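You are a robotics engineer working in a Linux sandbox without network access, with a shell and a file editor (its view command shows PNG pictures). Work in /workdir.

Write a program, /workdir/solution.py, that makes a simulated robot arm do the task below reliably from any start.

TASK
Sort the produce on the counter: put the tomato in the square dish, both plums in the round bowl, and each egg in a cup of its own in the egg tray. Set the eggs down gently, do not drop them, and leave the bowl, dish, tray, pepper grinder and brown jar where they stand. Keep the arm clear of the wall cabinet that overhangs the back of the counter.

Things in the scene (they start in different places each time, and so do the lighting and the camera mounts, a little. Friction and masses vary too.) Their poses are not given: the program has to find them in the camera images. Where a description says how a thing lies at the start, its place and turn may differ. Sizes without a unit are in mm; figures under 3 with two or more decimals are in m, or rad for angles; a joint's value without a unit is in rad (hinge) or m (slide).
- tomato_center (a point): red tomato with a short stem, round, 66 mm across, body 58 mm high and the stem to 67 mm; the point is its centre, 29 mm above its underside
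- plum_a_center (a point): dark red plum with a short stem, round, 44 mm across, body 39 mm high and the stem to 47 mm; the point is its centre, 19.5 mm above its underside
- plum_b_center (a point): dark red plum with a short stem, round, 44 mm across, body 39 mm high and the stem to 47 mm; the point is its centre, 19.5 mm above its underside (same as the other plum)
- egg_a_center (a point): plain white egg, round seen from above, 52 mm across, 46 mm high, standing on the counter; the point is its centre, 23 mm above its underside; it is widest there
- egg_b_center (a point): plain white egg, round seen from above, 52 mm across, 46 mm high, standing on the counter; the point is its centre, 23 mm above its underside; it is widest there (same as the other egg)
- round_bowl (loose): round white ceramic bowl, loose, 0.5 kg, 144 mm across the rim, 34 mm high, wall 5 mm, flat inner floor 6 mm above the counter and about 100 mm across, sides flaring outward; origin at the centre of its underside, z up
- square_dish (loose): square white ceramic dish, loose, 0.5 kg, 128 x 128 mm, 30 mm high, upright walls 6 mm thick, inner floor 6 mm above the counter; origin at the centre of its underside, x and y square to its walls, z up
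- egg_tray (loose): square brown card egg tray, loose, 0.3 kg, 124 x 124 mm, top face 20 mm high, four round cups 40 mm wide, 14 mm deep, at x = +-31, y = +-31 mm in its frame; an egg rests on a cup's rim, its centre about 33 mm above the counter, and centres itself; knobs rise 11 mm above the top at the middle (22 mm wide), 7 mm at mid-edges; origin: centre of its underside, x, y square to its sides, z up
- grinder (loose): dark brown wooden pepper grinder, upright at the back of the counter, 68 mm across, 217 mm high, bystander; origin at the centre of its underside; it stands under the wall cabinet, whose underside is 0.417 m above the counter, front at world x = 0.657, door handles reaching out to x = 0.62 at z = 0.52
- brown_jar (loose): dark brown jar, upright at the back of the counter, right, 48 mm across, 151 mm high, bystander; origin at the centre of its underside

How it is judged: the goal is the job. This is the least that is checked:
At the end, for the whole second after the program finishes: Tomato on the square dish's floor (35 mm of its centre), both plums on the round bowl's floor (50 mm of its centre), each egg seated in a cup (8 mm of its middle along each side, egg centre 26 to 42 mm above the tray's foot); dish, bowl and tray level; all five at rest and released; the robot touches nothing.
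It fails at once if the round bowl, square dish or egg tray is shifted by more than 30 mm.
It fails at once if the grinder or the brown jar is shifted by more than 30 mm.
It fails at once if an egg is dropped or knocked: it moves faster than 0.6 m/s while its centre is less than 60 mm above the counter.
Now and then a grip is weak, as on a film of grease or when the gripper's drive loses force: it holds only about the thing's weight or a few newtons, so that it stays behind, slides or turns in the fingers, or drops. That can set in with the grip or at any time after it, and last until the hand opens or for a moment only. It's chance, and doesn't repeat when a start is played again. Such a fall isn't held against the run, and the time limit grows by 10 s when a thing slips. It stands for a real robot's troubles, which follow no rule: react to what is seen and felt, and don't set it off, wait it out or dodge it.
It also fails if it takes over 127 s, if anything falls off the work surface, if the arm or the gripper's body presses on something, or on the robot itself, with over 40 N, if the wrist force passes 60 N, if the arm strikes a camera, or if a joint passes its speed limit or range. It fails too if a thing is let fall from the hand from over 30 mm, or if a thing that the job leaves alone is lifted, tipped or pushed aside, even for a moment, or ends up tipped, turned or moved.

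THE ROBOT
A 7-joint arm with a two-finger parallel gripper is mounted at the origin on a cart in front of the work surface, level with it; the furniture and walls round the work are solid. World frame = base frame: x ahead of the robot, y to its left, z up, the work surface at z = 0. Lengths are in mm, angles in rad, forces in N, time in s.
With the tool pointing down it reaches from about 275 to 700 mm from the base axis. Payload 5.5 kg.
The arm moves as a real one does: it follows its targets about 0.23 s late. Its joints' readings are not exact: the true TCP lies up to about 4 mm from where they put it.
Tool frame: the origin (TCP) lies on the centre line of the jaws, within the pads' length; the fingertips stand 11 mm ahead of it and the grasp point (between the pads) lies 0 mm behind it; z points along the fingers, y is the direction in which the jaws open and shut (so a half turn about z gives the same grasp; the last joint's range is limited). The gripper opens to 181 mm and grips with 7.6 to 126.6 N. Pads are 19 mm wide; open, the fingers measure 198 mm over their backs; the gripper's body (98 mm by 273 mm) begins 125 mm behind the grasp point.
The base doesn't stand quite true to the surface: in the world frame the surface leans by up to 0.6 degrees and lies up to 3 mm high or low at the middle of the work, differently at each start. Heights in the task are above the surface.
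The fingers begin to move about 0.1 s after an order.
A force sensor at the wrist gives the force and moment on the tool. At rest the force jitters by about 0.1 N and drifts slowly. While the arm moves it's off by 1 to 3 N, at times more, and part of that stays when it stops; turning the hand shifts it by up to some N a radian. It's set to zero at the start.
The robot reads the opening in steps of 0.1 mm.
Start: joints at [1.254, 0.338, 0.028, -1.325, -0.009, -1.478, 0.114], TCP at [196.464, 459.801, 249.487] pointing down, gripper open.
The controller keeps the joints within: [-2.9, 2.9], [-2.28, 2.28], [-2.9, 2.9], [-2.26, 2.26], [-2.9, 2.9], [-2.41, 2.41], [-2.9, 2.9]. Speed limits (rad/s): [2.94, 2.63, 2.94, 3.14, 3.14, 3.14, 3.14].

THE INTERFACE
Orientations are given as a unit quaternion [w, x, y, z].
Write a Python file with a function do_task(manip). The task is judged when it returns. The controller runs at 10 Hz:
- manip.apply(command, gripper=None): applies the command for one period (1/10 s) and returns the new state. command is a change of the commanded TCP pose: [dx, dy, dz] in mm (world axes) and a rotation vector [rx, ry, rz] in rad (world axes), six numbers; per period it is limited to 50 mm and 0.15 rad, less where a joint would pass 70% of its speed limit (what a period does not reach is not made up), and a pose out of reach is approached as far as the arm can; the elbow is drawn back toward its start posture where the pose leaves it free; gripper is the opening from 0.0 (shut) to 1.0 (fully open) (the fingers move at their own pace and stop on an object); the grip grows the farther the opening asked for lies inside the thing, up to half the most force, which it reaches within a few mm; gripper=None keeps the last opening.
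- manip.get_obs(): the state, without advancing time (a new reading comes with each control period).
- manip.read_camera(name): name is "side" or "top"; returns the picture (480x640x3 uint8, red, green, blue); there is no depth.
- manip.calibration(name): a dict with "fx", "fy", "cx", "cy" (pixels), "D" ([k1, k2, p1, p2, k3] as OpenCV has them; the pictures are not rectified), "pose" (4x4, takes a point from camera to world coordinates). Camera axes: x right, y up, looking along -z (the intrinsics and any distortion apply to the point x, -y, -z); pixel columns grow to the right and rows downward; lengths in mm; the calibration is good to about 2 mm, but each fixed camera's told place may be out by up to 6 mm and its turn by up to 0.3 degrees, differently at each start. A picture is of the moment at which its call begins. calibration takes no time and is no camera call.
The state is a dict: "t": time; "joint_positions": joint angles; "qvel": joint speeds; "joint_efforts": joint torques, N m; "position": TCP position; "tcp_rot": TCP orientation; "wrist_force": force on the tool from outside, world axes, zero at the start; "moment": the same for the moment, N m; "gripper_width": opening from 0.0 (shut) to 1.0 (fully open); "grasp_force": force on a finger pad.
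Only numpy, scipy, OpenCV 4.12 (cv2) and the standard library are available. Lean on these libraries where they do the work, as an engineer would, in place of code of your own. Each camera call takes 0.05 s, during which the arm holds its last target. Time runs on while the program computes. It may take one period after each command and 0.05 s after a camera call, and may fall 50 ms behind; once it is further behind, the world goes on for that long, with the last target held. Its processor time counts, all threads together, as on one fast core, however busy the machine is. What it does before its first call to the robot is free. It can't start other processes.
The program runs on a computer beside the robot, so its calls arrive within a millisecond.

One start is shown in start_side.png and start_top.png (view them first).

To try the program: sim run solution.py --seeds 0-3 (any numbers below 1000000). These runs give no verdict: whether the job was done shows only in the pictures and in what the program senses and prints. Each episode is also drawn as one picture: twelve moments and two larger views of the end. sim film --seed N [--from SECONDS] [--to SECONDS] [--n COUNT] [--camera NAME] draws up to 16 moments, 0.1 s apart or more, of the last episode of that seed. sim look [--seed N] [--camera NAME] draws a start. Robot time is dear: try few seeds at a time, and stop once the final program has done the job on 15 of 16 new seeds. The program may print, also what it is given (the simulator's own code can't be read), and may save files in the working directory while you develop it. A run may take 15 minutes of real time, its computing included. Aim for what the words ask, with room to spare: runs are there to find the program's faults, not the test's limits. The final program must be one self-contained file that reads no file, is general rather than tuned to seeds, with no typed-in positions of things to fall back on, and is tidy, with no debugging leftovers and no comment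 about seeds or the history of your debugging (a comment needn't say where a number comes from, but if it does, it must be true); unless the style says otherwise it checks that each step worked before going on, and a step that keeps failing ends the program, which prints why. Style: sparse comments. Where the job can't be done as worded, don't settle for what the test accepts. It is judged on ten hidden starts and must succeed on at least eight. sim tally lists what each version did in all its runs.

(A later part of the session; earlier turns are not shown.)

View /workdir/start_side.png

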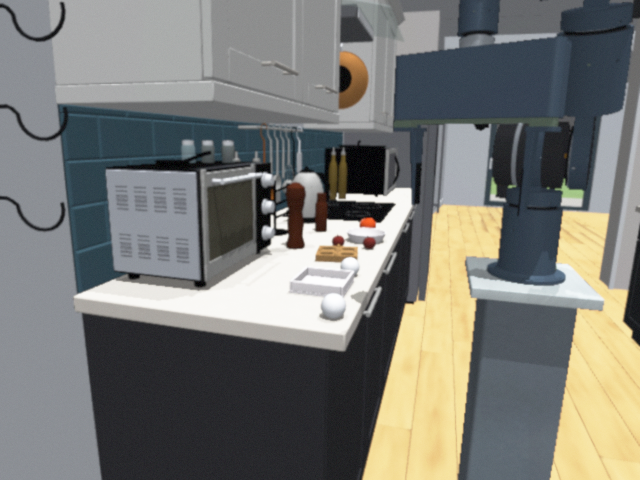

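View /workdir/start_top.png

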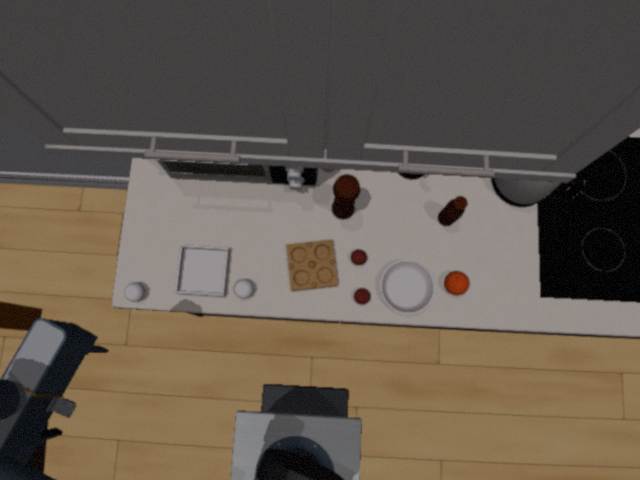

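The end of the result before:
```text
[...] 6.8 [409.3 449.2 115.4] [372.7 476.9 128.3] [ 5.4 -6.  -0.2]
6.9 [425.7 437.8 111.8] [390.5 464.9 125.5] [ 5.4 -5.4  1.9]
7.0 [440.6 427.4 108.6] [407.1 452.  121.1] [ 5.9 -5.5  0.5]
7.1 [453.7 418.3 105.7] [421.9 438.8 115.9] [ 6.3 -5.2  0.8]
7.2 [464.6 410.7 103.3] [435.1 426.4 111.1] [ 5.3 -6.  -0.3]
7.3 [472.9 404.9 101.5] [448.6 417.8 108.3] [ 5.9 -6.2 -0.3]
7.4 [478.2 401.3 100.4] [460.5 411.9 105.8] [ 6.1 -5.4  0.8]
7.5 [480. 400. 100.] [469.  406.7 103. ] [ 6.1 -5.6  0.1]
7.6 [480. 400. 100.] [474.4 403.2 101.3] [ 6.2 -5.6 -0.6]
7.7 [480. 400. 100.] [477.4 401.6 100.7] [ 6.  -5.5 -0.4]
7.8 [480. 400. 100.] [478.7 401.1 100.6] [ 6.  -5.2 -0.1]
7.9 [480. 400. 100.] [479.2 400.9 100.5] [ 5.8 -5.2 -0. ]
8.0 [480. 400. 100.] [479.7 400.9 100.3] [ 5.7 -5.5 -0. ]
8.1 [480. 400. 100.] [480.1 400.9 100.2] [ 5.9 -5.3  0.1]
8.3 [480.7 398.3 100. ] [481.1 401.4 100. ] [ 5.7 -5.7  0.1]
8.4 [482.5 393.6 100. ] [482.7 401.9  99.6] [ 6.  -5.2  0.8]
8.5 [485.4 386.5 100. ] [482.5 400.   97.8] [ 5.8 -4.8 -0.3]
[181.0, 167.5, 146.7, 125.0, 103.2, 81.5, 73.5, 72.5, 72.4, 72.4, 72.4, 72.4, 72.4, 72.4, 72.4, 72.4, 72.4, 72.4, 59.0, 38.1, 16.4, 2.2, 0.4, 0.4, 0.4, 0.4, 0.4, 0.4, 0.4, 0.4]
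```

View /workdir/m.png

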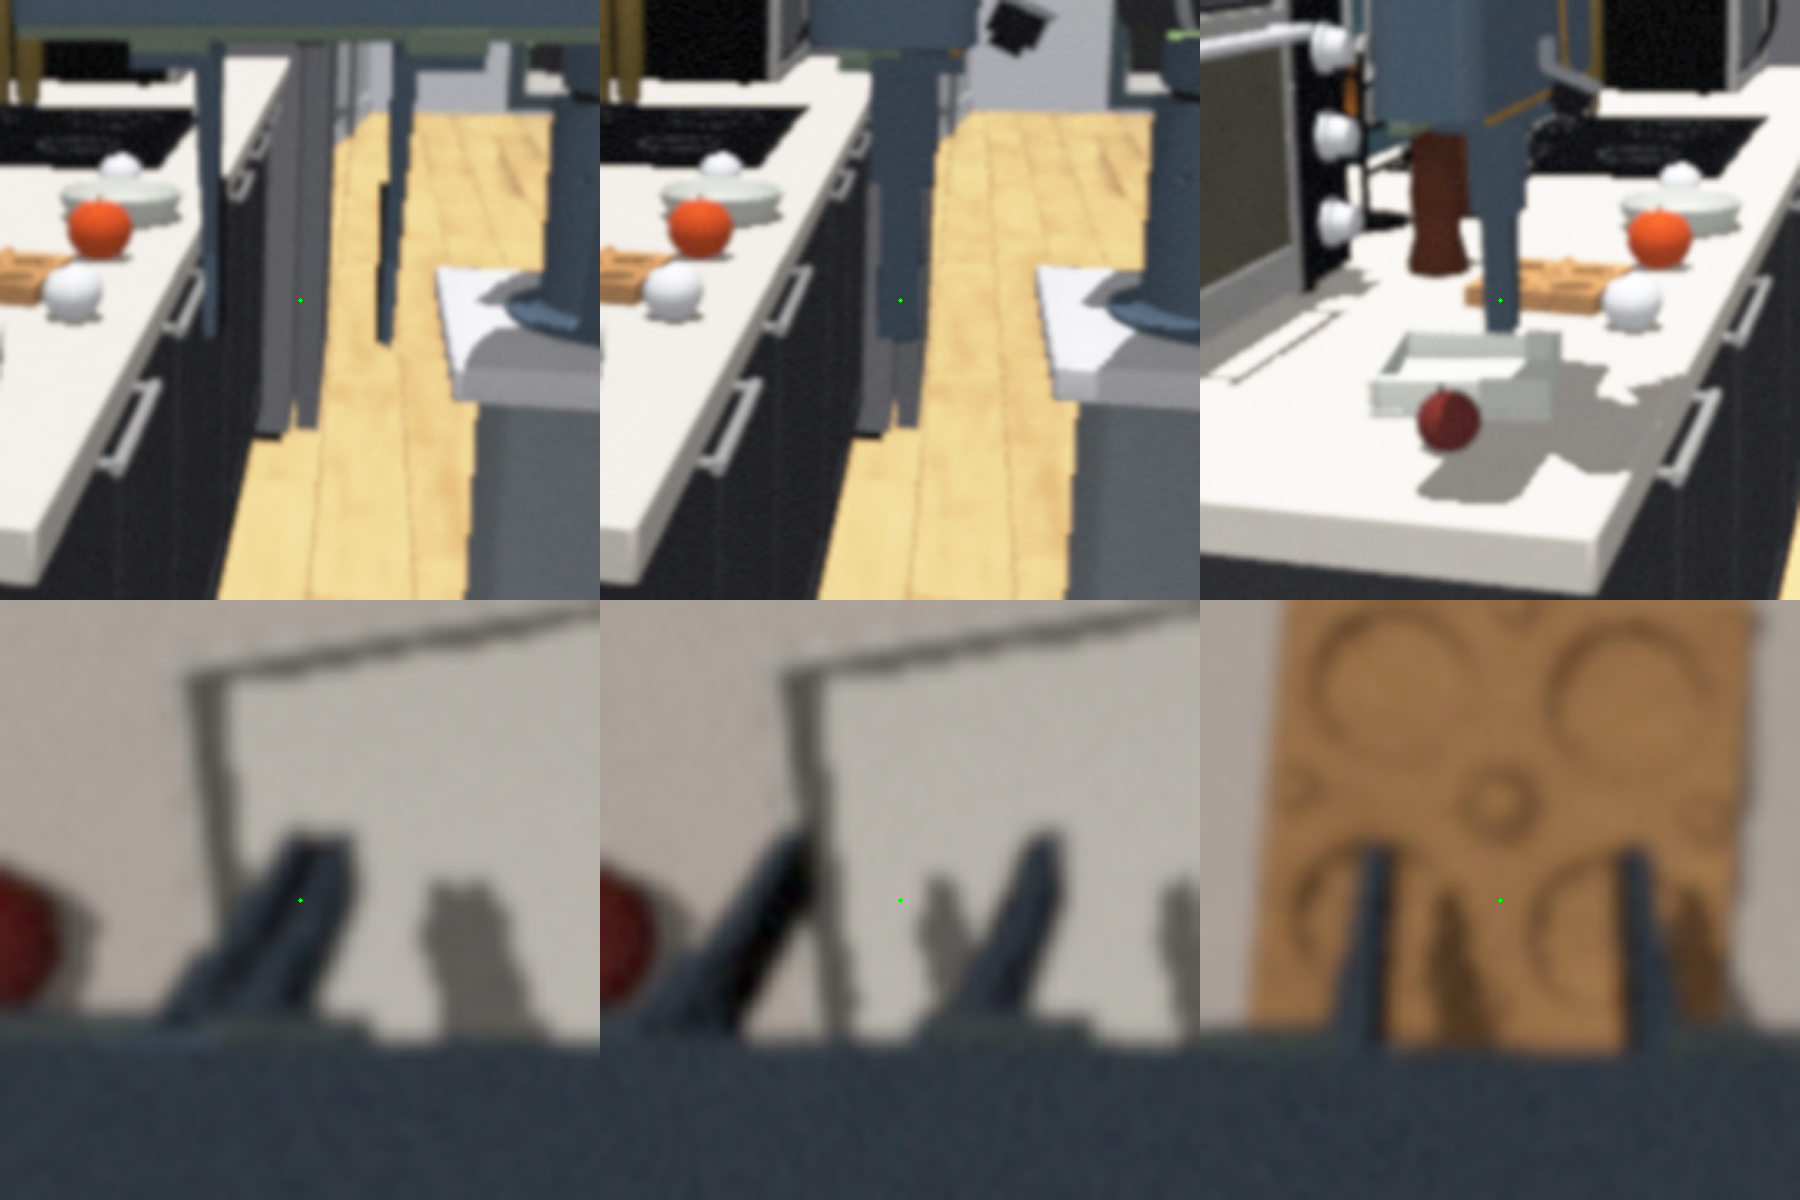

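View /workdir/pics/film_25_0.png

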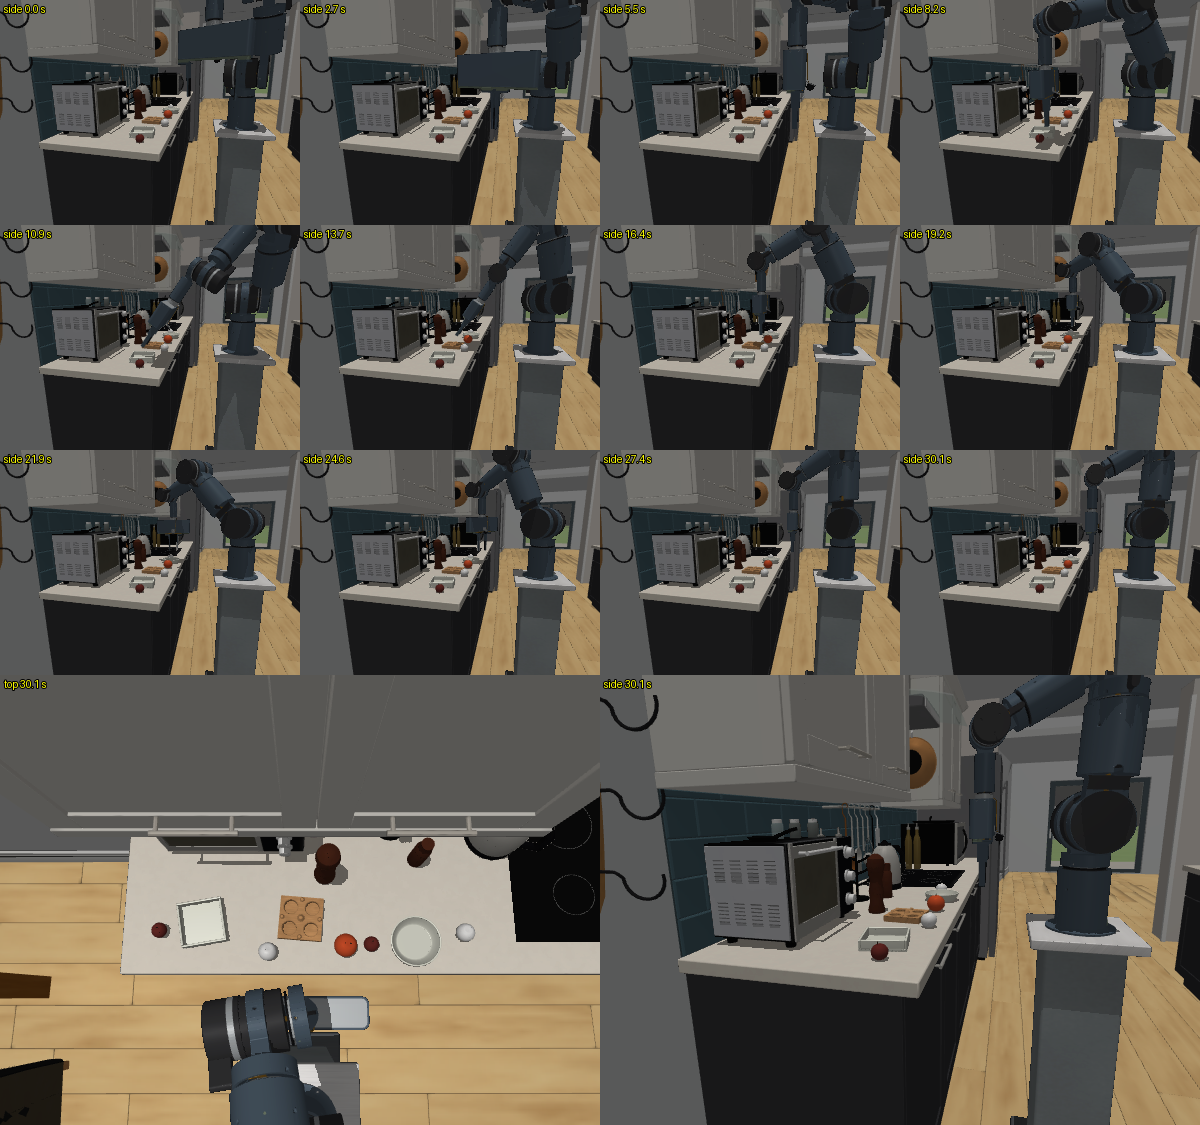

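```bash
cd /workdir; python3 - <<'E'
from common import *
o=[]
for s in (5,8,15,20,23,17):
    d=load(s); im=np.mean(d['top'],0).astype('f4'); a=ortho(d['top_cal'],im,20,1.8)
    r,g,b=a.transpose(2,0,1)
    w=np.median(a[100:220,60:].reshape(-1,3),0);print(s,w); r,g,b=(a/w).transpose(2,0,1)
    f=lambda v:cv2.applyColorMap(np.clip(v*255,0,255).astype('u1'),cv2.COLORMAP_TURBO)
    o.append(np.hstack([f((r-g)*1.25),f((g-b)*2+.2),f((r-g)/(r+g))]))
cv2.imwrite('m.png',np.vstack(o))
# colours of parts
for s,pts in {15:dict(t=(76,165),p=(428,192),g=(400,45),j=(530,40),tr=(470,165),gb=(393,82)),20:dict(t=(86,200),p=(411,124),g=(389,30),j=(555,60),tr=(347,145),gb=(382,68),jb=(533,82)),16:dict(t=(116,165),p=(418,136),g=(376,25),j=(543,42),tr=(170,158),gb=(372,65))}.items():
    d=load(s); a=ortho(d['top_cal'],np.mean(d['top'],0).astype('f4'),20,1.8); a/=np.median(a[100:220,60:].reshape(-1,3),0)
    print(s,{k:a[v[1],v[0]].round(2).tolist() for k,v in pts.items()}.__repr__()[:0],*[f'{k}:{a[v[1],v[0]].round(2)}' for k,v in pts.items()])
E
```

View /workdir/m.png

```text
5 [165.6169  162.65106 164.00487]
8 [166.79376 165.33151 161.92929]
15 [168.94733 164.23462 164.4213 ]
20 [134.28552  125.73059  118.434425]
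23 [146.50504 134.20584 122.96091]
17 [153.05063  138.8425   125.363815]
15  t:[1.01 0.52 0.33] p:[0.66 0.38 0.35] g:[0.49 0.35 0.31] j:[0.51 0.33 0.29] tr:[0.93 0.73 0.51] gb:[0.33 0.31 0.31]
20  t:[1.05 0.4  0.13] p:[0.44 0.18 0.16] g:[0.36 0.15 0.1 ] j:[0.53 0.45 0.43] tr:[0.91 0.74 0.51] gb:[0.19 0.06 0.03] jb:[0.46 0.44 0.44]
16  t:[1.02 0.42 0.15] p:[0.59 0.23 0.2 ] g:[0.4  0.17 0.09] j:[0.42 0.18 0.08] tr:[1.  0.8 0.5] gb:[0.11 0.04 0.02]
```

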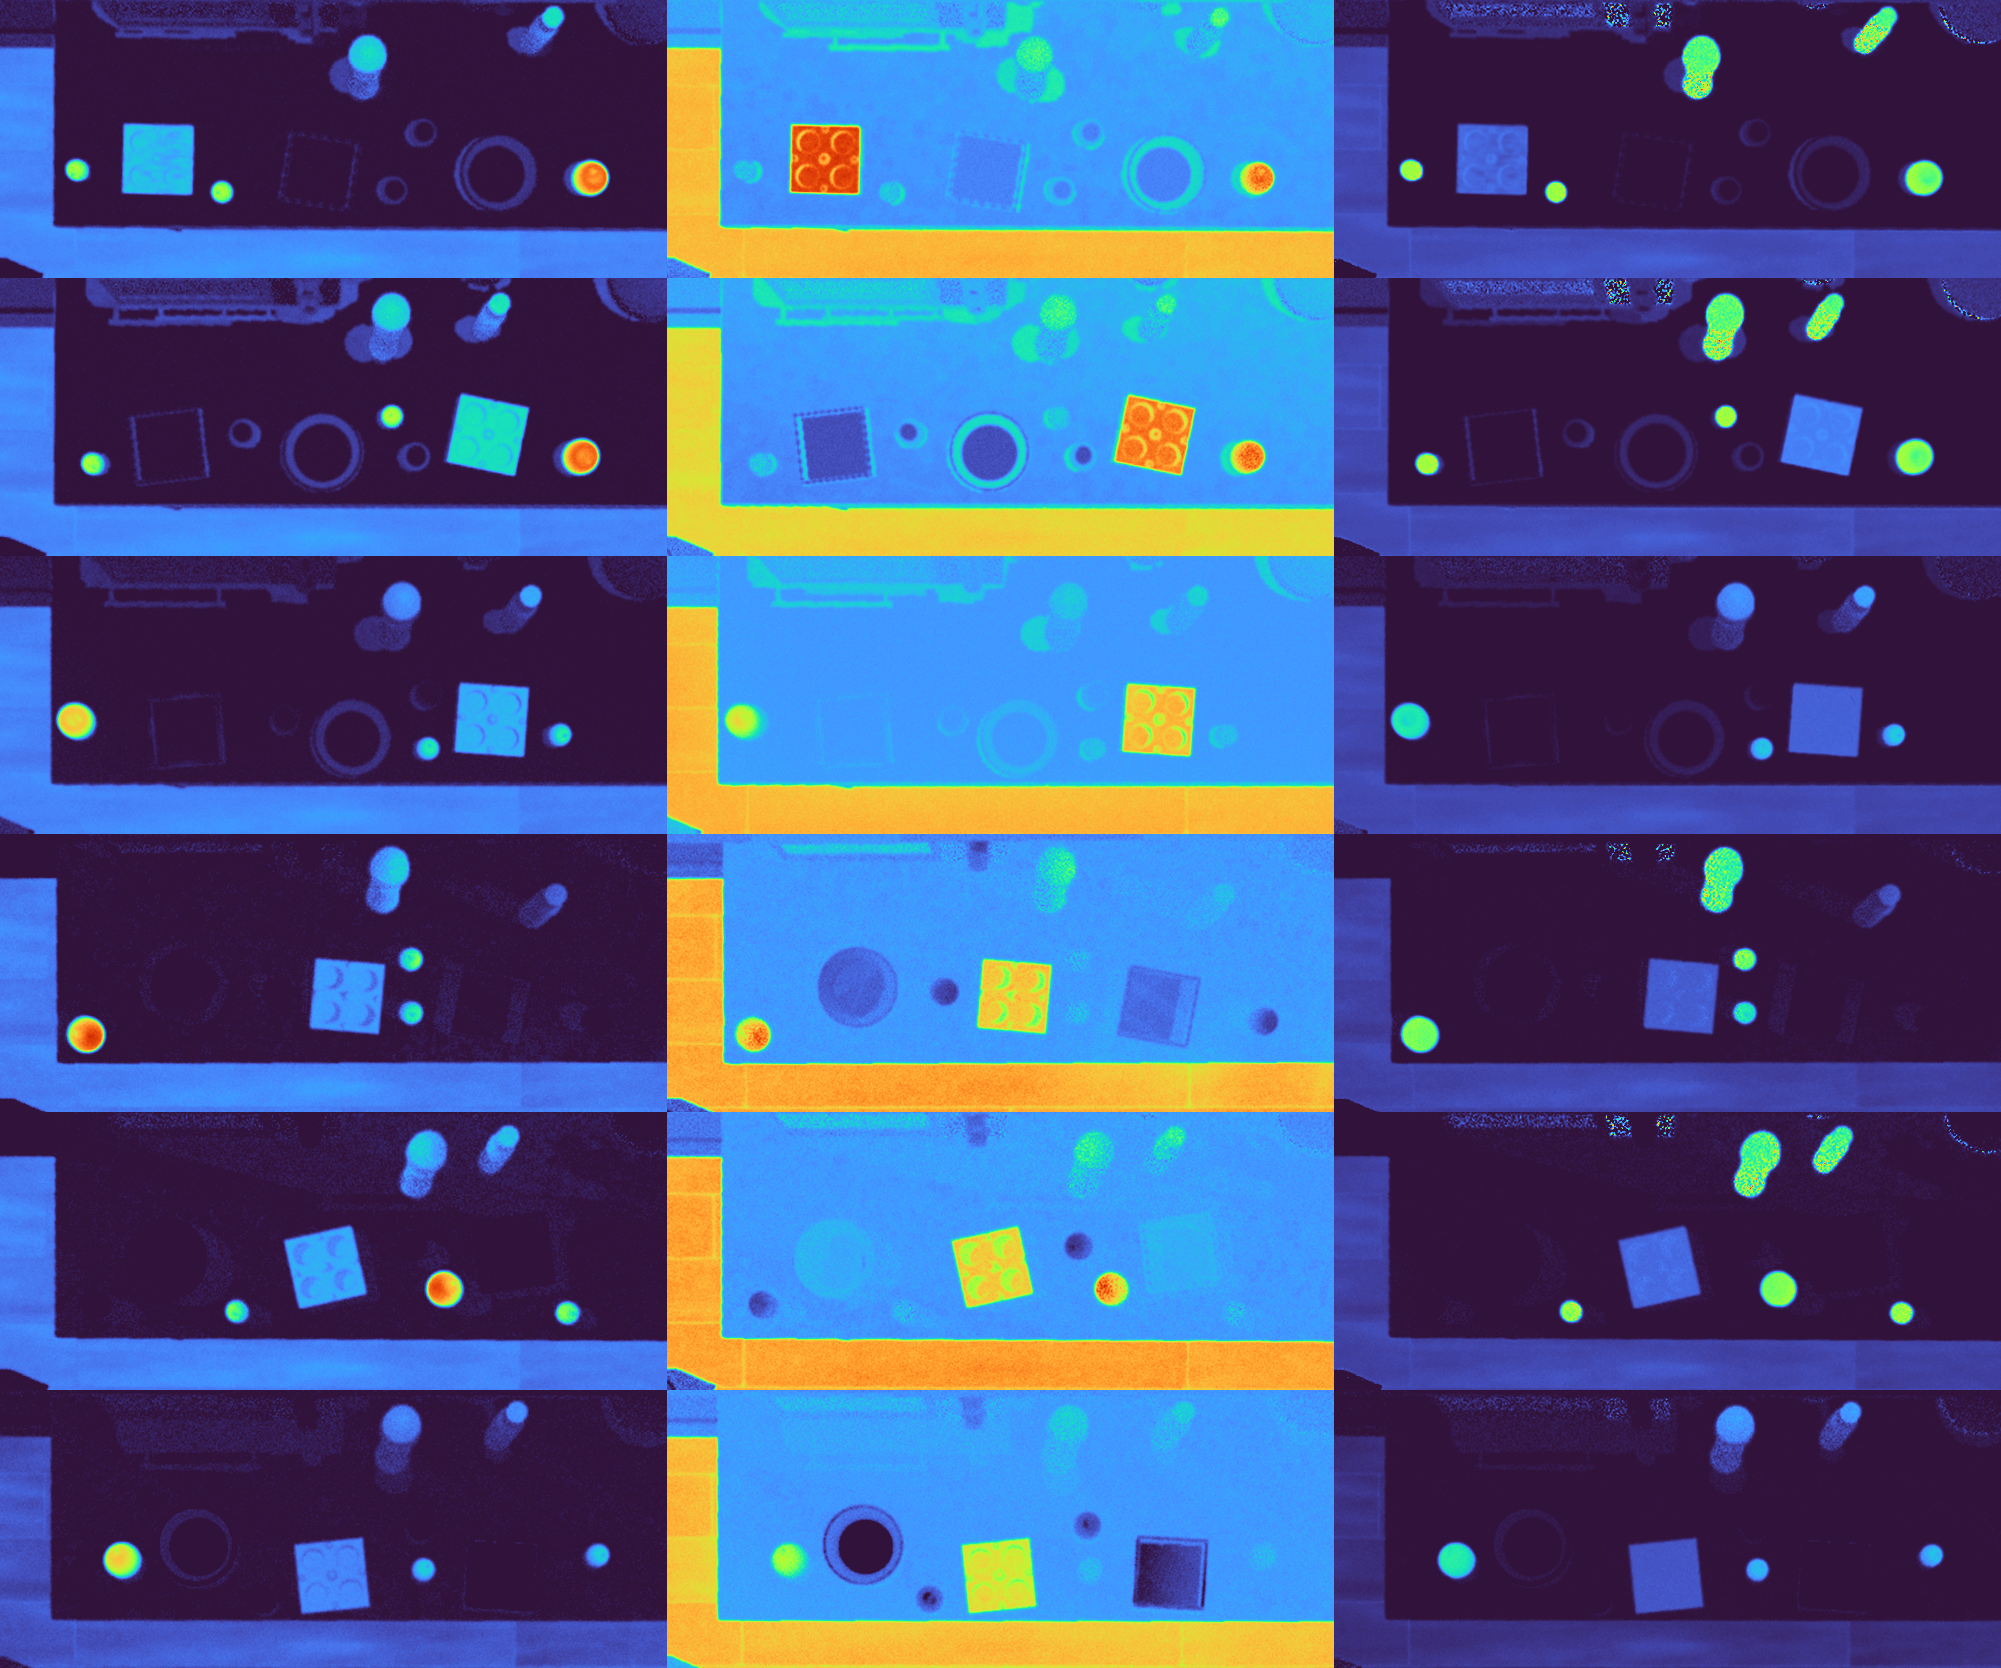

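```bash
cd /workdir; cat > part1.py <<'E'
"""Sort the produce: tomato to the dish, plums to the bowl, eggs to the tray. Units: mm, rad, N, s."""
from dataclasses import dataclass, replace

import cv2
import numpy as np
from scipy import ndimage
from scipy.optimize import minimize
from scipy.spatial.transform import Rotation

cv2.setNumThreads(1)

RADIUS = {"tomato": 33.0, "plum": 22.0, "egg": 26.0, "grinder": 34.0, "jar": 24.0}
HEIGHT = {"tomato": 67.0, "plum": 47.0, "egg": 46.0, "grinder": 217.0, "jar": 151.0}
CENTRE = {"tomato": 29.0, "plum": 19.5, "egg": 23.0}
COUNT = {"tomato": 1, "plum": 2, "egg": 2}
HOME = {"tomato": "dish", "plum": "bowl", "egg": "tray"}
CUPS = np.array([[31.0, 31.0], [31.0, -31.0], [-31.0, 31.0], [-31.0, -31.0]])
FLOOR = 6.0
CUP_SEAT = 10.0

# The top picture is resampled to a plan of the arm's workspace: rows along x, columns along y.
CELL = 2.0
PLAN_Z = 20.0
PLAN_ORIGIN = np.array([360.0, -660.0])
PLAN = np.moveaxis(np.mgrid[:220, :610], 0, -1) * CELL + PLAN_ORIGIN
CABINET_X = 657.0
HANDLE_X = 620.0


class Failure(Exception):
    """The job cannot go on."""


@dataclass(eq=False)
class Thing:
    kind: str
    xy: np.ndarray
    yaw: float = 0.0
    base: float = 0.0  # height of its underside above the counter

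    def local(self, xy):
        return (xy - self.xy) @ turn(self.yaw)

    def world(self, xy):
        return xy @ turn(self.yaw).T + self.xy


def turn(angle):
    return np.array([[np.cos(angle), -np.sin(angle)], [np.sin(angle), np.cos(angle)]])


def norm(v):
    return np.linalg.norm(v, axis=-1)


def at_height(xy, z):
    return np.concatenate([xy, np.full(np.shape(xy)[:-1] + (1,), z)], axis=-1)


def directions(n):
    angles = np.arange(n) * 2 * np.pi / n
    return np.stack([np.cos(angles), np.sin(angles)], axis=-1)


def square_outline(half, yaw):
    """Points along a square's sides, and their outward normals."""
    normals = np.repeat(directions(4), 20, axis=0) @ turn(yaw).T
    along = np.tile(np.linspace(-0.85, 0.85, 20), 4)[:, None]
    return half * (normals + along * normals @ turn(np.pi / 2)), normals


# ---------------------------------------------------------------- vision

def sample(field, xy):
    cells = np.moveaxis((xy - PLAN_ORIGIN) / CELL, -1, 0)
    return ndimage.map_coordinates(field, cells, order=1, mode="nearest")


def peak(score):
    index = np.unravel_index(np.argmax(score), score.shape)
    return PLAN[index], score[index]


def gradient(field):
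    field = field.astype(np.float32)
    return (cv2.Scharr(field, -1, 0, 1) + 1j * cv2.Scharr(field, -1, 1, 0)) / 32


def outward_slope(grad, points, normals):
    return (sample(grad, points) * (normals @ [1, -1j])).real


def offsets(reach):
    n = int(reach / CELL) + 1
    rows, cols = np.mgrid[-n:n + 1, -n:n + 1]
    return (rows + 1j * cols) * CELL


def correlate(field, kernel):
    return cv2.filter2D(field.astype(np.float32), -1, kernel.astype(np.float32))


def disc_mean(field, radius):
    disc = abs(offsets(radius)) <= radius
    return correlate(field, disc / disc.sum())


def polish(score, guess, steps):
    simplex = np.vstack([guess, guess + np.diag(steps)])
    options = {"initial_simplex": simplex, "xatol": 0.05, "fatol": 1.0}
    return minimize(lambda p: -score(p), guess, method="Nelder-Mead", options=options).x


class Camera:
    def __init__(self, calibration):
        c = calibration
        self.pose = np.asarray(c["pose"], float)
        self.eye = self.pose[:3, 3]
        matrix = np.array([[c["fx"], 0, c["cx"]], [0, c["fy"], c["cy"]], [0, 0, 1]])
        cell_to_ray = np.column_stack([[0, CELL, 0], [CELL, 0, 0], at_height(PLAN_ORIGIN, PLAN_Z) - self.eye])
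        cell_to_ray = np.diag([1, -1, -1]) @ self.pose[:3, :3].T @ cell_to_ray
        self.maps = cv2.initUndistortRectifyMap(matrix, np.asarray(c["D"], float), np.linalg.inv(cell_to_ray),
                                                np.eye(3), PLAN.shape[1::-1], cv2.CV_32FC1)

    def plan(self, pictures):
        return cv2.remap(np.mean(pictures, axis=0, dtype=np.float32), *self.maps, cv2.INTER_CUBIC)

    def slide(self, xy, z_from, z_to):
        """Move points along their lines of sight from one height to another."""
        return self.eye[:2] + (xy - self.eye[:2]) * (self.eye[2] - z_to) / (self.eye[2] - z_from)


class View:
    """One plan picture. Its finders answer in plan coordinates."""

    def __init__(self, camera, pictures):
        self.camera = camera
        image = camera.plan(pictures)
        middle = (PLAN[..., 0] < CABINET_X) & (abs(PLAN[..., 1]) < 450)
        self.image = image / np.median(image[middle][::7], axis=0)
        r, g, b = cv2.split(cv2.GaussianBlur(self.image, (0, 0), 0.6))
        self.grey = g
        self.excess_red = r - g
        self.redness = (r - g) / (r + g + 0.1)
        self.warmth = (r - b) / (r + b + 0.1)
        self.red = (self.redness > 0.1) & (g - b < 0.75 * (r - g))
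        self.brown = (self.warmth > 0.14) & ~self.red
        self.white = (self.warmth < 0.12) & (g > 0.4)
        # Edge directions as doubled angles, nearly regardless of contrast and polarity.
        grad = gradient(self.image)
        self.edges = (grad ** 2).sum(-1) / ((abs(grad) ** 2).sum(-1) + 0.025 ** 2)

    def edge_match(self, weight, normal_angle):
        kernel = weight * np.exp(2j * normal_angle) / weight.sum()
        return correlate(self.edges.real, kernel.real) + correlate(self.edges.imag, kernel.imag)

    def edge_fit(self, points, normals):
        return (sample(self.edges, points) * (normals @ [1, -1j]) ** 2).real

    def square(self, half, band, allowed):
        found = []
        for yaw in np.radians(np.arange(-45, 45, 5)):
            d = offsets(1.42 * half + band) * np.exp(-1j * yaw)
            far, near = np.maximum(abs(d.real), abs(d.imag)), np.minimum(abs(d.real), abs(d.imag))
            normal = yaw + np.where(abs(d.real) > abs(d.imag), 0, np.pi / 2)
            xy, score = peak(self.edge_match((abs(far - half) < band) & (near < half - band), normal) * allowed)
            found.append((score, np.append(xy, yaw)))
        return max(found, key=lambda f: f[0])

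    def tray(self):
        score, guess = self.square(62, 3, (disc_mean(self.brown, 55) > 0.7) & (disc_mean(self.brown, 100) < 0.8))
        if score < 0.4:
            raise Failure("the egg tray is not to be seen")
        grad = gradient(self.warmth)

        def fit(p):
            points, normals = square_outline(62, p[2])
            return -outward_slope(grad, points + p[:2], normals).mean()

        p = polish(fit, guess, [1.5, 1.5, 0.03])
        return Thing("tray", p[:2], p[2])

    def dish(self):
        score, guess = self.square(61, 7, disc_mean(self.white, 55) > 0.8)
        if score < 0.25:
            raise Failure("the square dish is not to be seen")

        def fit(p):
            points, normals = square_outline(np.arange(55, 68, 2)[:, None, None], p[2])
            return self.edge_fit(points + p[:2], normals).mean()

        p = polish(fit, guess, [1.5, 1.5, 0.03])
        return Thing("dish", p[:2], p[2])

    def bowl(self, dish):
        d = offsets(76)
        rings = (abs(abs(d) - 69) < 5) | (abs(abs(d) - 51) < 4)
        allowed = (disc_mean(self.white, 60) > 0.8) & (norm(PLAN - dish.xy) > 120)
        guess, score = peak(self.edge_match(rings, np.angle(d)) * allowed)
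        if score < 0.2:
            raise Failure("the round bowl is not to be seen")
        normals = directions(64)

        def fit(xy):
            circles = [self.camera.slide(xy + r * normals, z, PLAN_Z) for r, z in ((72, 34), (67, 34), (50, FLOOR))]
            return self.edge_fit(np.array(circles), normals).mean()

        starts = [guess + (dx, dy) for dx in range(-8, 9, 2) for dy in range(-8, 9, 2)]
        return Thing("bowl", polish(fit, max(starts, key=fit), [1, 1]))

    def bystanders(self):
        """The grinder and the jar, found by their lit brown tops at the back of the counter."""
        brown = np.clip(self.excess_red, 0, None) * (self.grey < 0.6) * (PLAN[..., 0] > CABINET_X - 20)
        found = []
        for kind, radius, z in (("grinder", 34, 190), ("jar", 18, 148)):
            top, score = peak(disc_mean(brown, radius) - disc_mean(brown, 1.5 * radius))
            if score < 0.01:
                raise Failure(f"the {kind} is not to be seen")
            found.append(Thing(kind, self.camera.slide(top, PLAN_Z, z)))
            brown = brown * ~self.hidden_by(found[-1])
        return found

    def hidden_by(self, tall):
        mask = np.zeros(self.grey.shape, np.uint8)
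        ends = [(self.camera.slide(tall.xy, z, PLAN_Z) - PLAN_ORIGIN) / CELL for z in (0, HEIGHT[tall.kind])]
        cv2.line(mask, *[(round(e[1]), round(e[0])) for e in ends], 1, round(2.3 * RADIUS[tall.kind] / CELL))
        return mask > 0

    def red_fruit(self, visible):
        mask = ndimage.binary_fill_holes(self.red & visible)
        grad, normals = gradient(self.redness), directions(48)
        found = []
        for kind in ("tomato", "plum", "plum"):
            radius = RADIUS[kind]
            guess, size = peak(cv2.distanceTransform(mask.astype(np.uint8), cv2.DIST_L2, 5) * CELL)
            if abs(size - radius) < 6.5:
                xy = polish(lambda p: -outward_slope(grad, p + radius * normals, normals).mean(), guess, [1, 1])
                found.append(Thing(kind, xy))
                mask &= norm(PLAN - xy) > radius + 1
        return found

    def eggs(self, visible):
        radius, normals = RADIUS["egg"], directions(48)
        d = offsets(radius + 3)
        allowed = visible & (disc_mean(self.white, 18) > 0.85)
        score = self.edge_match(abs(abs(d) - radius + 1) < 2.5, np.angle(d)) * allowed

        def fit(xy):
            # A shadow's outline is open on one side, so the weakest sectors count most.
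            sectors = self.edge_fit(xy + radius * normals, normals).reshape(12, -1).mean(1)
            return (sectors.mean() + np.sort(sectors)[:4].mean()) / 2

        candidates = []
        for _ in range(6):
            guess, _ = peak(score)
            score[norm(PLAN - guess) < 9] = 0
            candidates.append(polish(fit, guess, [1, 1]))
        found = []
        for xy in sorted(candidates, key=fit, reverse=True):
            if fit(xy) > 0.0 and all(norm(xy - egg.xy) > 1.7 * radius for egg in found):
                found.append(Thing("egg", xy, fit(xy)))
        return found
E
cat > tv.py <<'E'
from common import load
from part1 import *
import time,sys
tiles=[];eg=[]
for s in range(24):
    d=load(s);t=time.process_time();cam=Camera(d['top_cal']);v=View(cam,d['top'])
    tr=v.tray();di=v.dish();bo=v.bowl(di);by=v.bystanders();t1=time.process_time()
    vis=~(v.hidden_by(by[0])|v.hidden_by(by[1]))&(PLAN[...,0]<735)
    fr=v.red_fruit(vis);e=v.eggs(vis)
    print(s,round(t1-t,2),round(time.process_time()-t1,2),len(fr),[round(x.yaw,2).item() for x in e],[b.xy.round() for b in by])
    K=4;a=cv2.resize(np.clip(v.image*200,0,255).astype('u1'),None,fx=K,fy=K,interpolation=cv2.INTER_CUBIC)
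    px=lambda p:np.round((((p-PLAN_ORIGIN)/CELL+.5)*K-.5)[...,::-1]).astype(int)
    def dots(P):
        for p in px(P): cv2.circle(a,tuple(p),1,(0,200,0),-1)
    dots(square_outline(62,tr.yaw)[0]+tr.xy)
    for c in tr.world(CUPS): dots(c+20*directions(12))
    dots(cam.slide(square_outline(61,di.yaw)[0][::3]+di.xy,30,20));dots(cam.slide(bo.xy+69.5*directions(24),34,20))
    for f in fr+e[:2]+by: dots(f.xy+RADIUS[f.kind]*directions(12))
    cr=lambda t,w:cv2.getRectSubPix(a,(w,w),tuple(px(t.xy).astype(float)))
    tiles.append(np.hstack([cv2.resize(cr(t,340),(160,160),interpolation=cv2.INTER_AREA) for t in (tr,di,bo)]+[np.vstack([cv2.resize(cr(b,240),(80,80),interpolation=cv2.INTER_AREA) for b in by])]))
    eg.append(np.hstack([cr(t,160) for t in e[:2]+fr[:2]]))
cv2.imwrite('m0.png',np.vstack([np.hstack(tiles[i:i+3]) for i in range(0,24,3)])[...,::-1])
cv2.imwrite('m1.png',np.vstack([np.hstack(eg[i:i+3]) for i in range(0,24,3)])[...,::-1])
E
python3 tv.py
```

View /workdir/m0.png

View /workdir/m1.png

```text
0 0.56 0.04 3 [0.73, 0.69] [array([690., -72.]), array([ 731., -342.])]
1 0.57 0.04 3 [0.77, 0.69] [array([ 694., -149.]), array([ 675., -271.])]
2 0.55 0.03 3 [0.8, 0.49] [array([657., -71.]), array([ 729., -268.])]
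3 0.55 0.03 3 [0.77, 0.76] [array([ 689., -135.]), array([ 680., -293.])]
4 0.54 0.04 3 [0.62, 0.62] [array([687., -65.]), array([ 727., -326.])]
5 0.54 0.03 3 [0.75, 0.71] [array([652., -55.]), array([ 726., -358.])]
6 0.53 0.04 3 [0.74, 0.61] [array([692., -65.]), array([ 690., -357.])]
7 0.55 0.03 3 [0.77, 0.7] [array([ 676., -116.]), array([ 678., -351.])]
8 0.54 0.03 3 [0.84, 0.76] [array([684., -91.]), array([ 712., -269.])]
9 0.51 0.03 3 [0.68, 0.64] [array([ 672., -144.]), array([ 687., -308.])]
10 0.51 0.03 3 [0.7, 0.59] [array([ 675., -109.]), array([ 716., -253.])]
11 0.52 0.03 3 [0.54, 0.54, 0.24, 0.16] [array([ 684., -140.]), array([ 658., -329.])]
12 0.52 0.03 3 [0.9, 0.68] [array([ 697., -144.]), array([ 684., -357.])]
13 0.54 0.03 3 [0.74, 0.67] [array([ 699., -127.]), array([ 711., -348.])]
14 0.54 0.04 3 [0.77, 0.75] [array([694., -41.]), array([ 721., -324.])]
15 0.55 0.04 3 [0.72, 0.65] [array([ 665., -111.]), array([ 687., -323.])]
16 0.58 0.04 3 [0.74, 0.7] [array([696., -67.]), array([ 683., -341.])]
17 0.57 0.04 3 [0.76, 0.75] [array([ 685., -108.]), array([ 720., -299.])]
18 0.56 0.04 3 [0.71, 0.63] [array([ 673., -137.]), array([ 668., -348.])]
19 0.57 0.04 3 [0.9, 0.84] [array([687., -69.]), array([ 677., -250.])]
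20 0.56 0.04 3 [0.55, 0.42, 0.23] [array([690., -88.]), array([ 658., -361.])]
21 0.56 0.04 3 [0.74, 0.6] [array([ 690., -136.]), array([ 690., -374.])]
22 0.56 0.04 3 [0.83, 0.76] [array([ 697., -150.]), array([ 711., -403.])]
23 0.56 0.04 3 [0.72, 0.47, 0.36, 0.32] [array([ 679., -147.]), array([ 716., -284.])]
```

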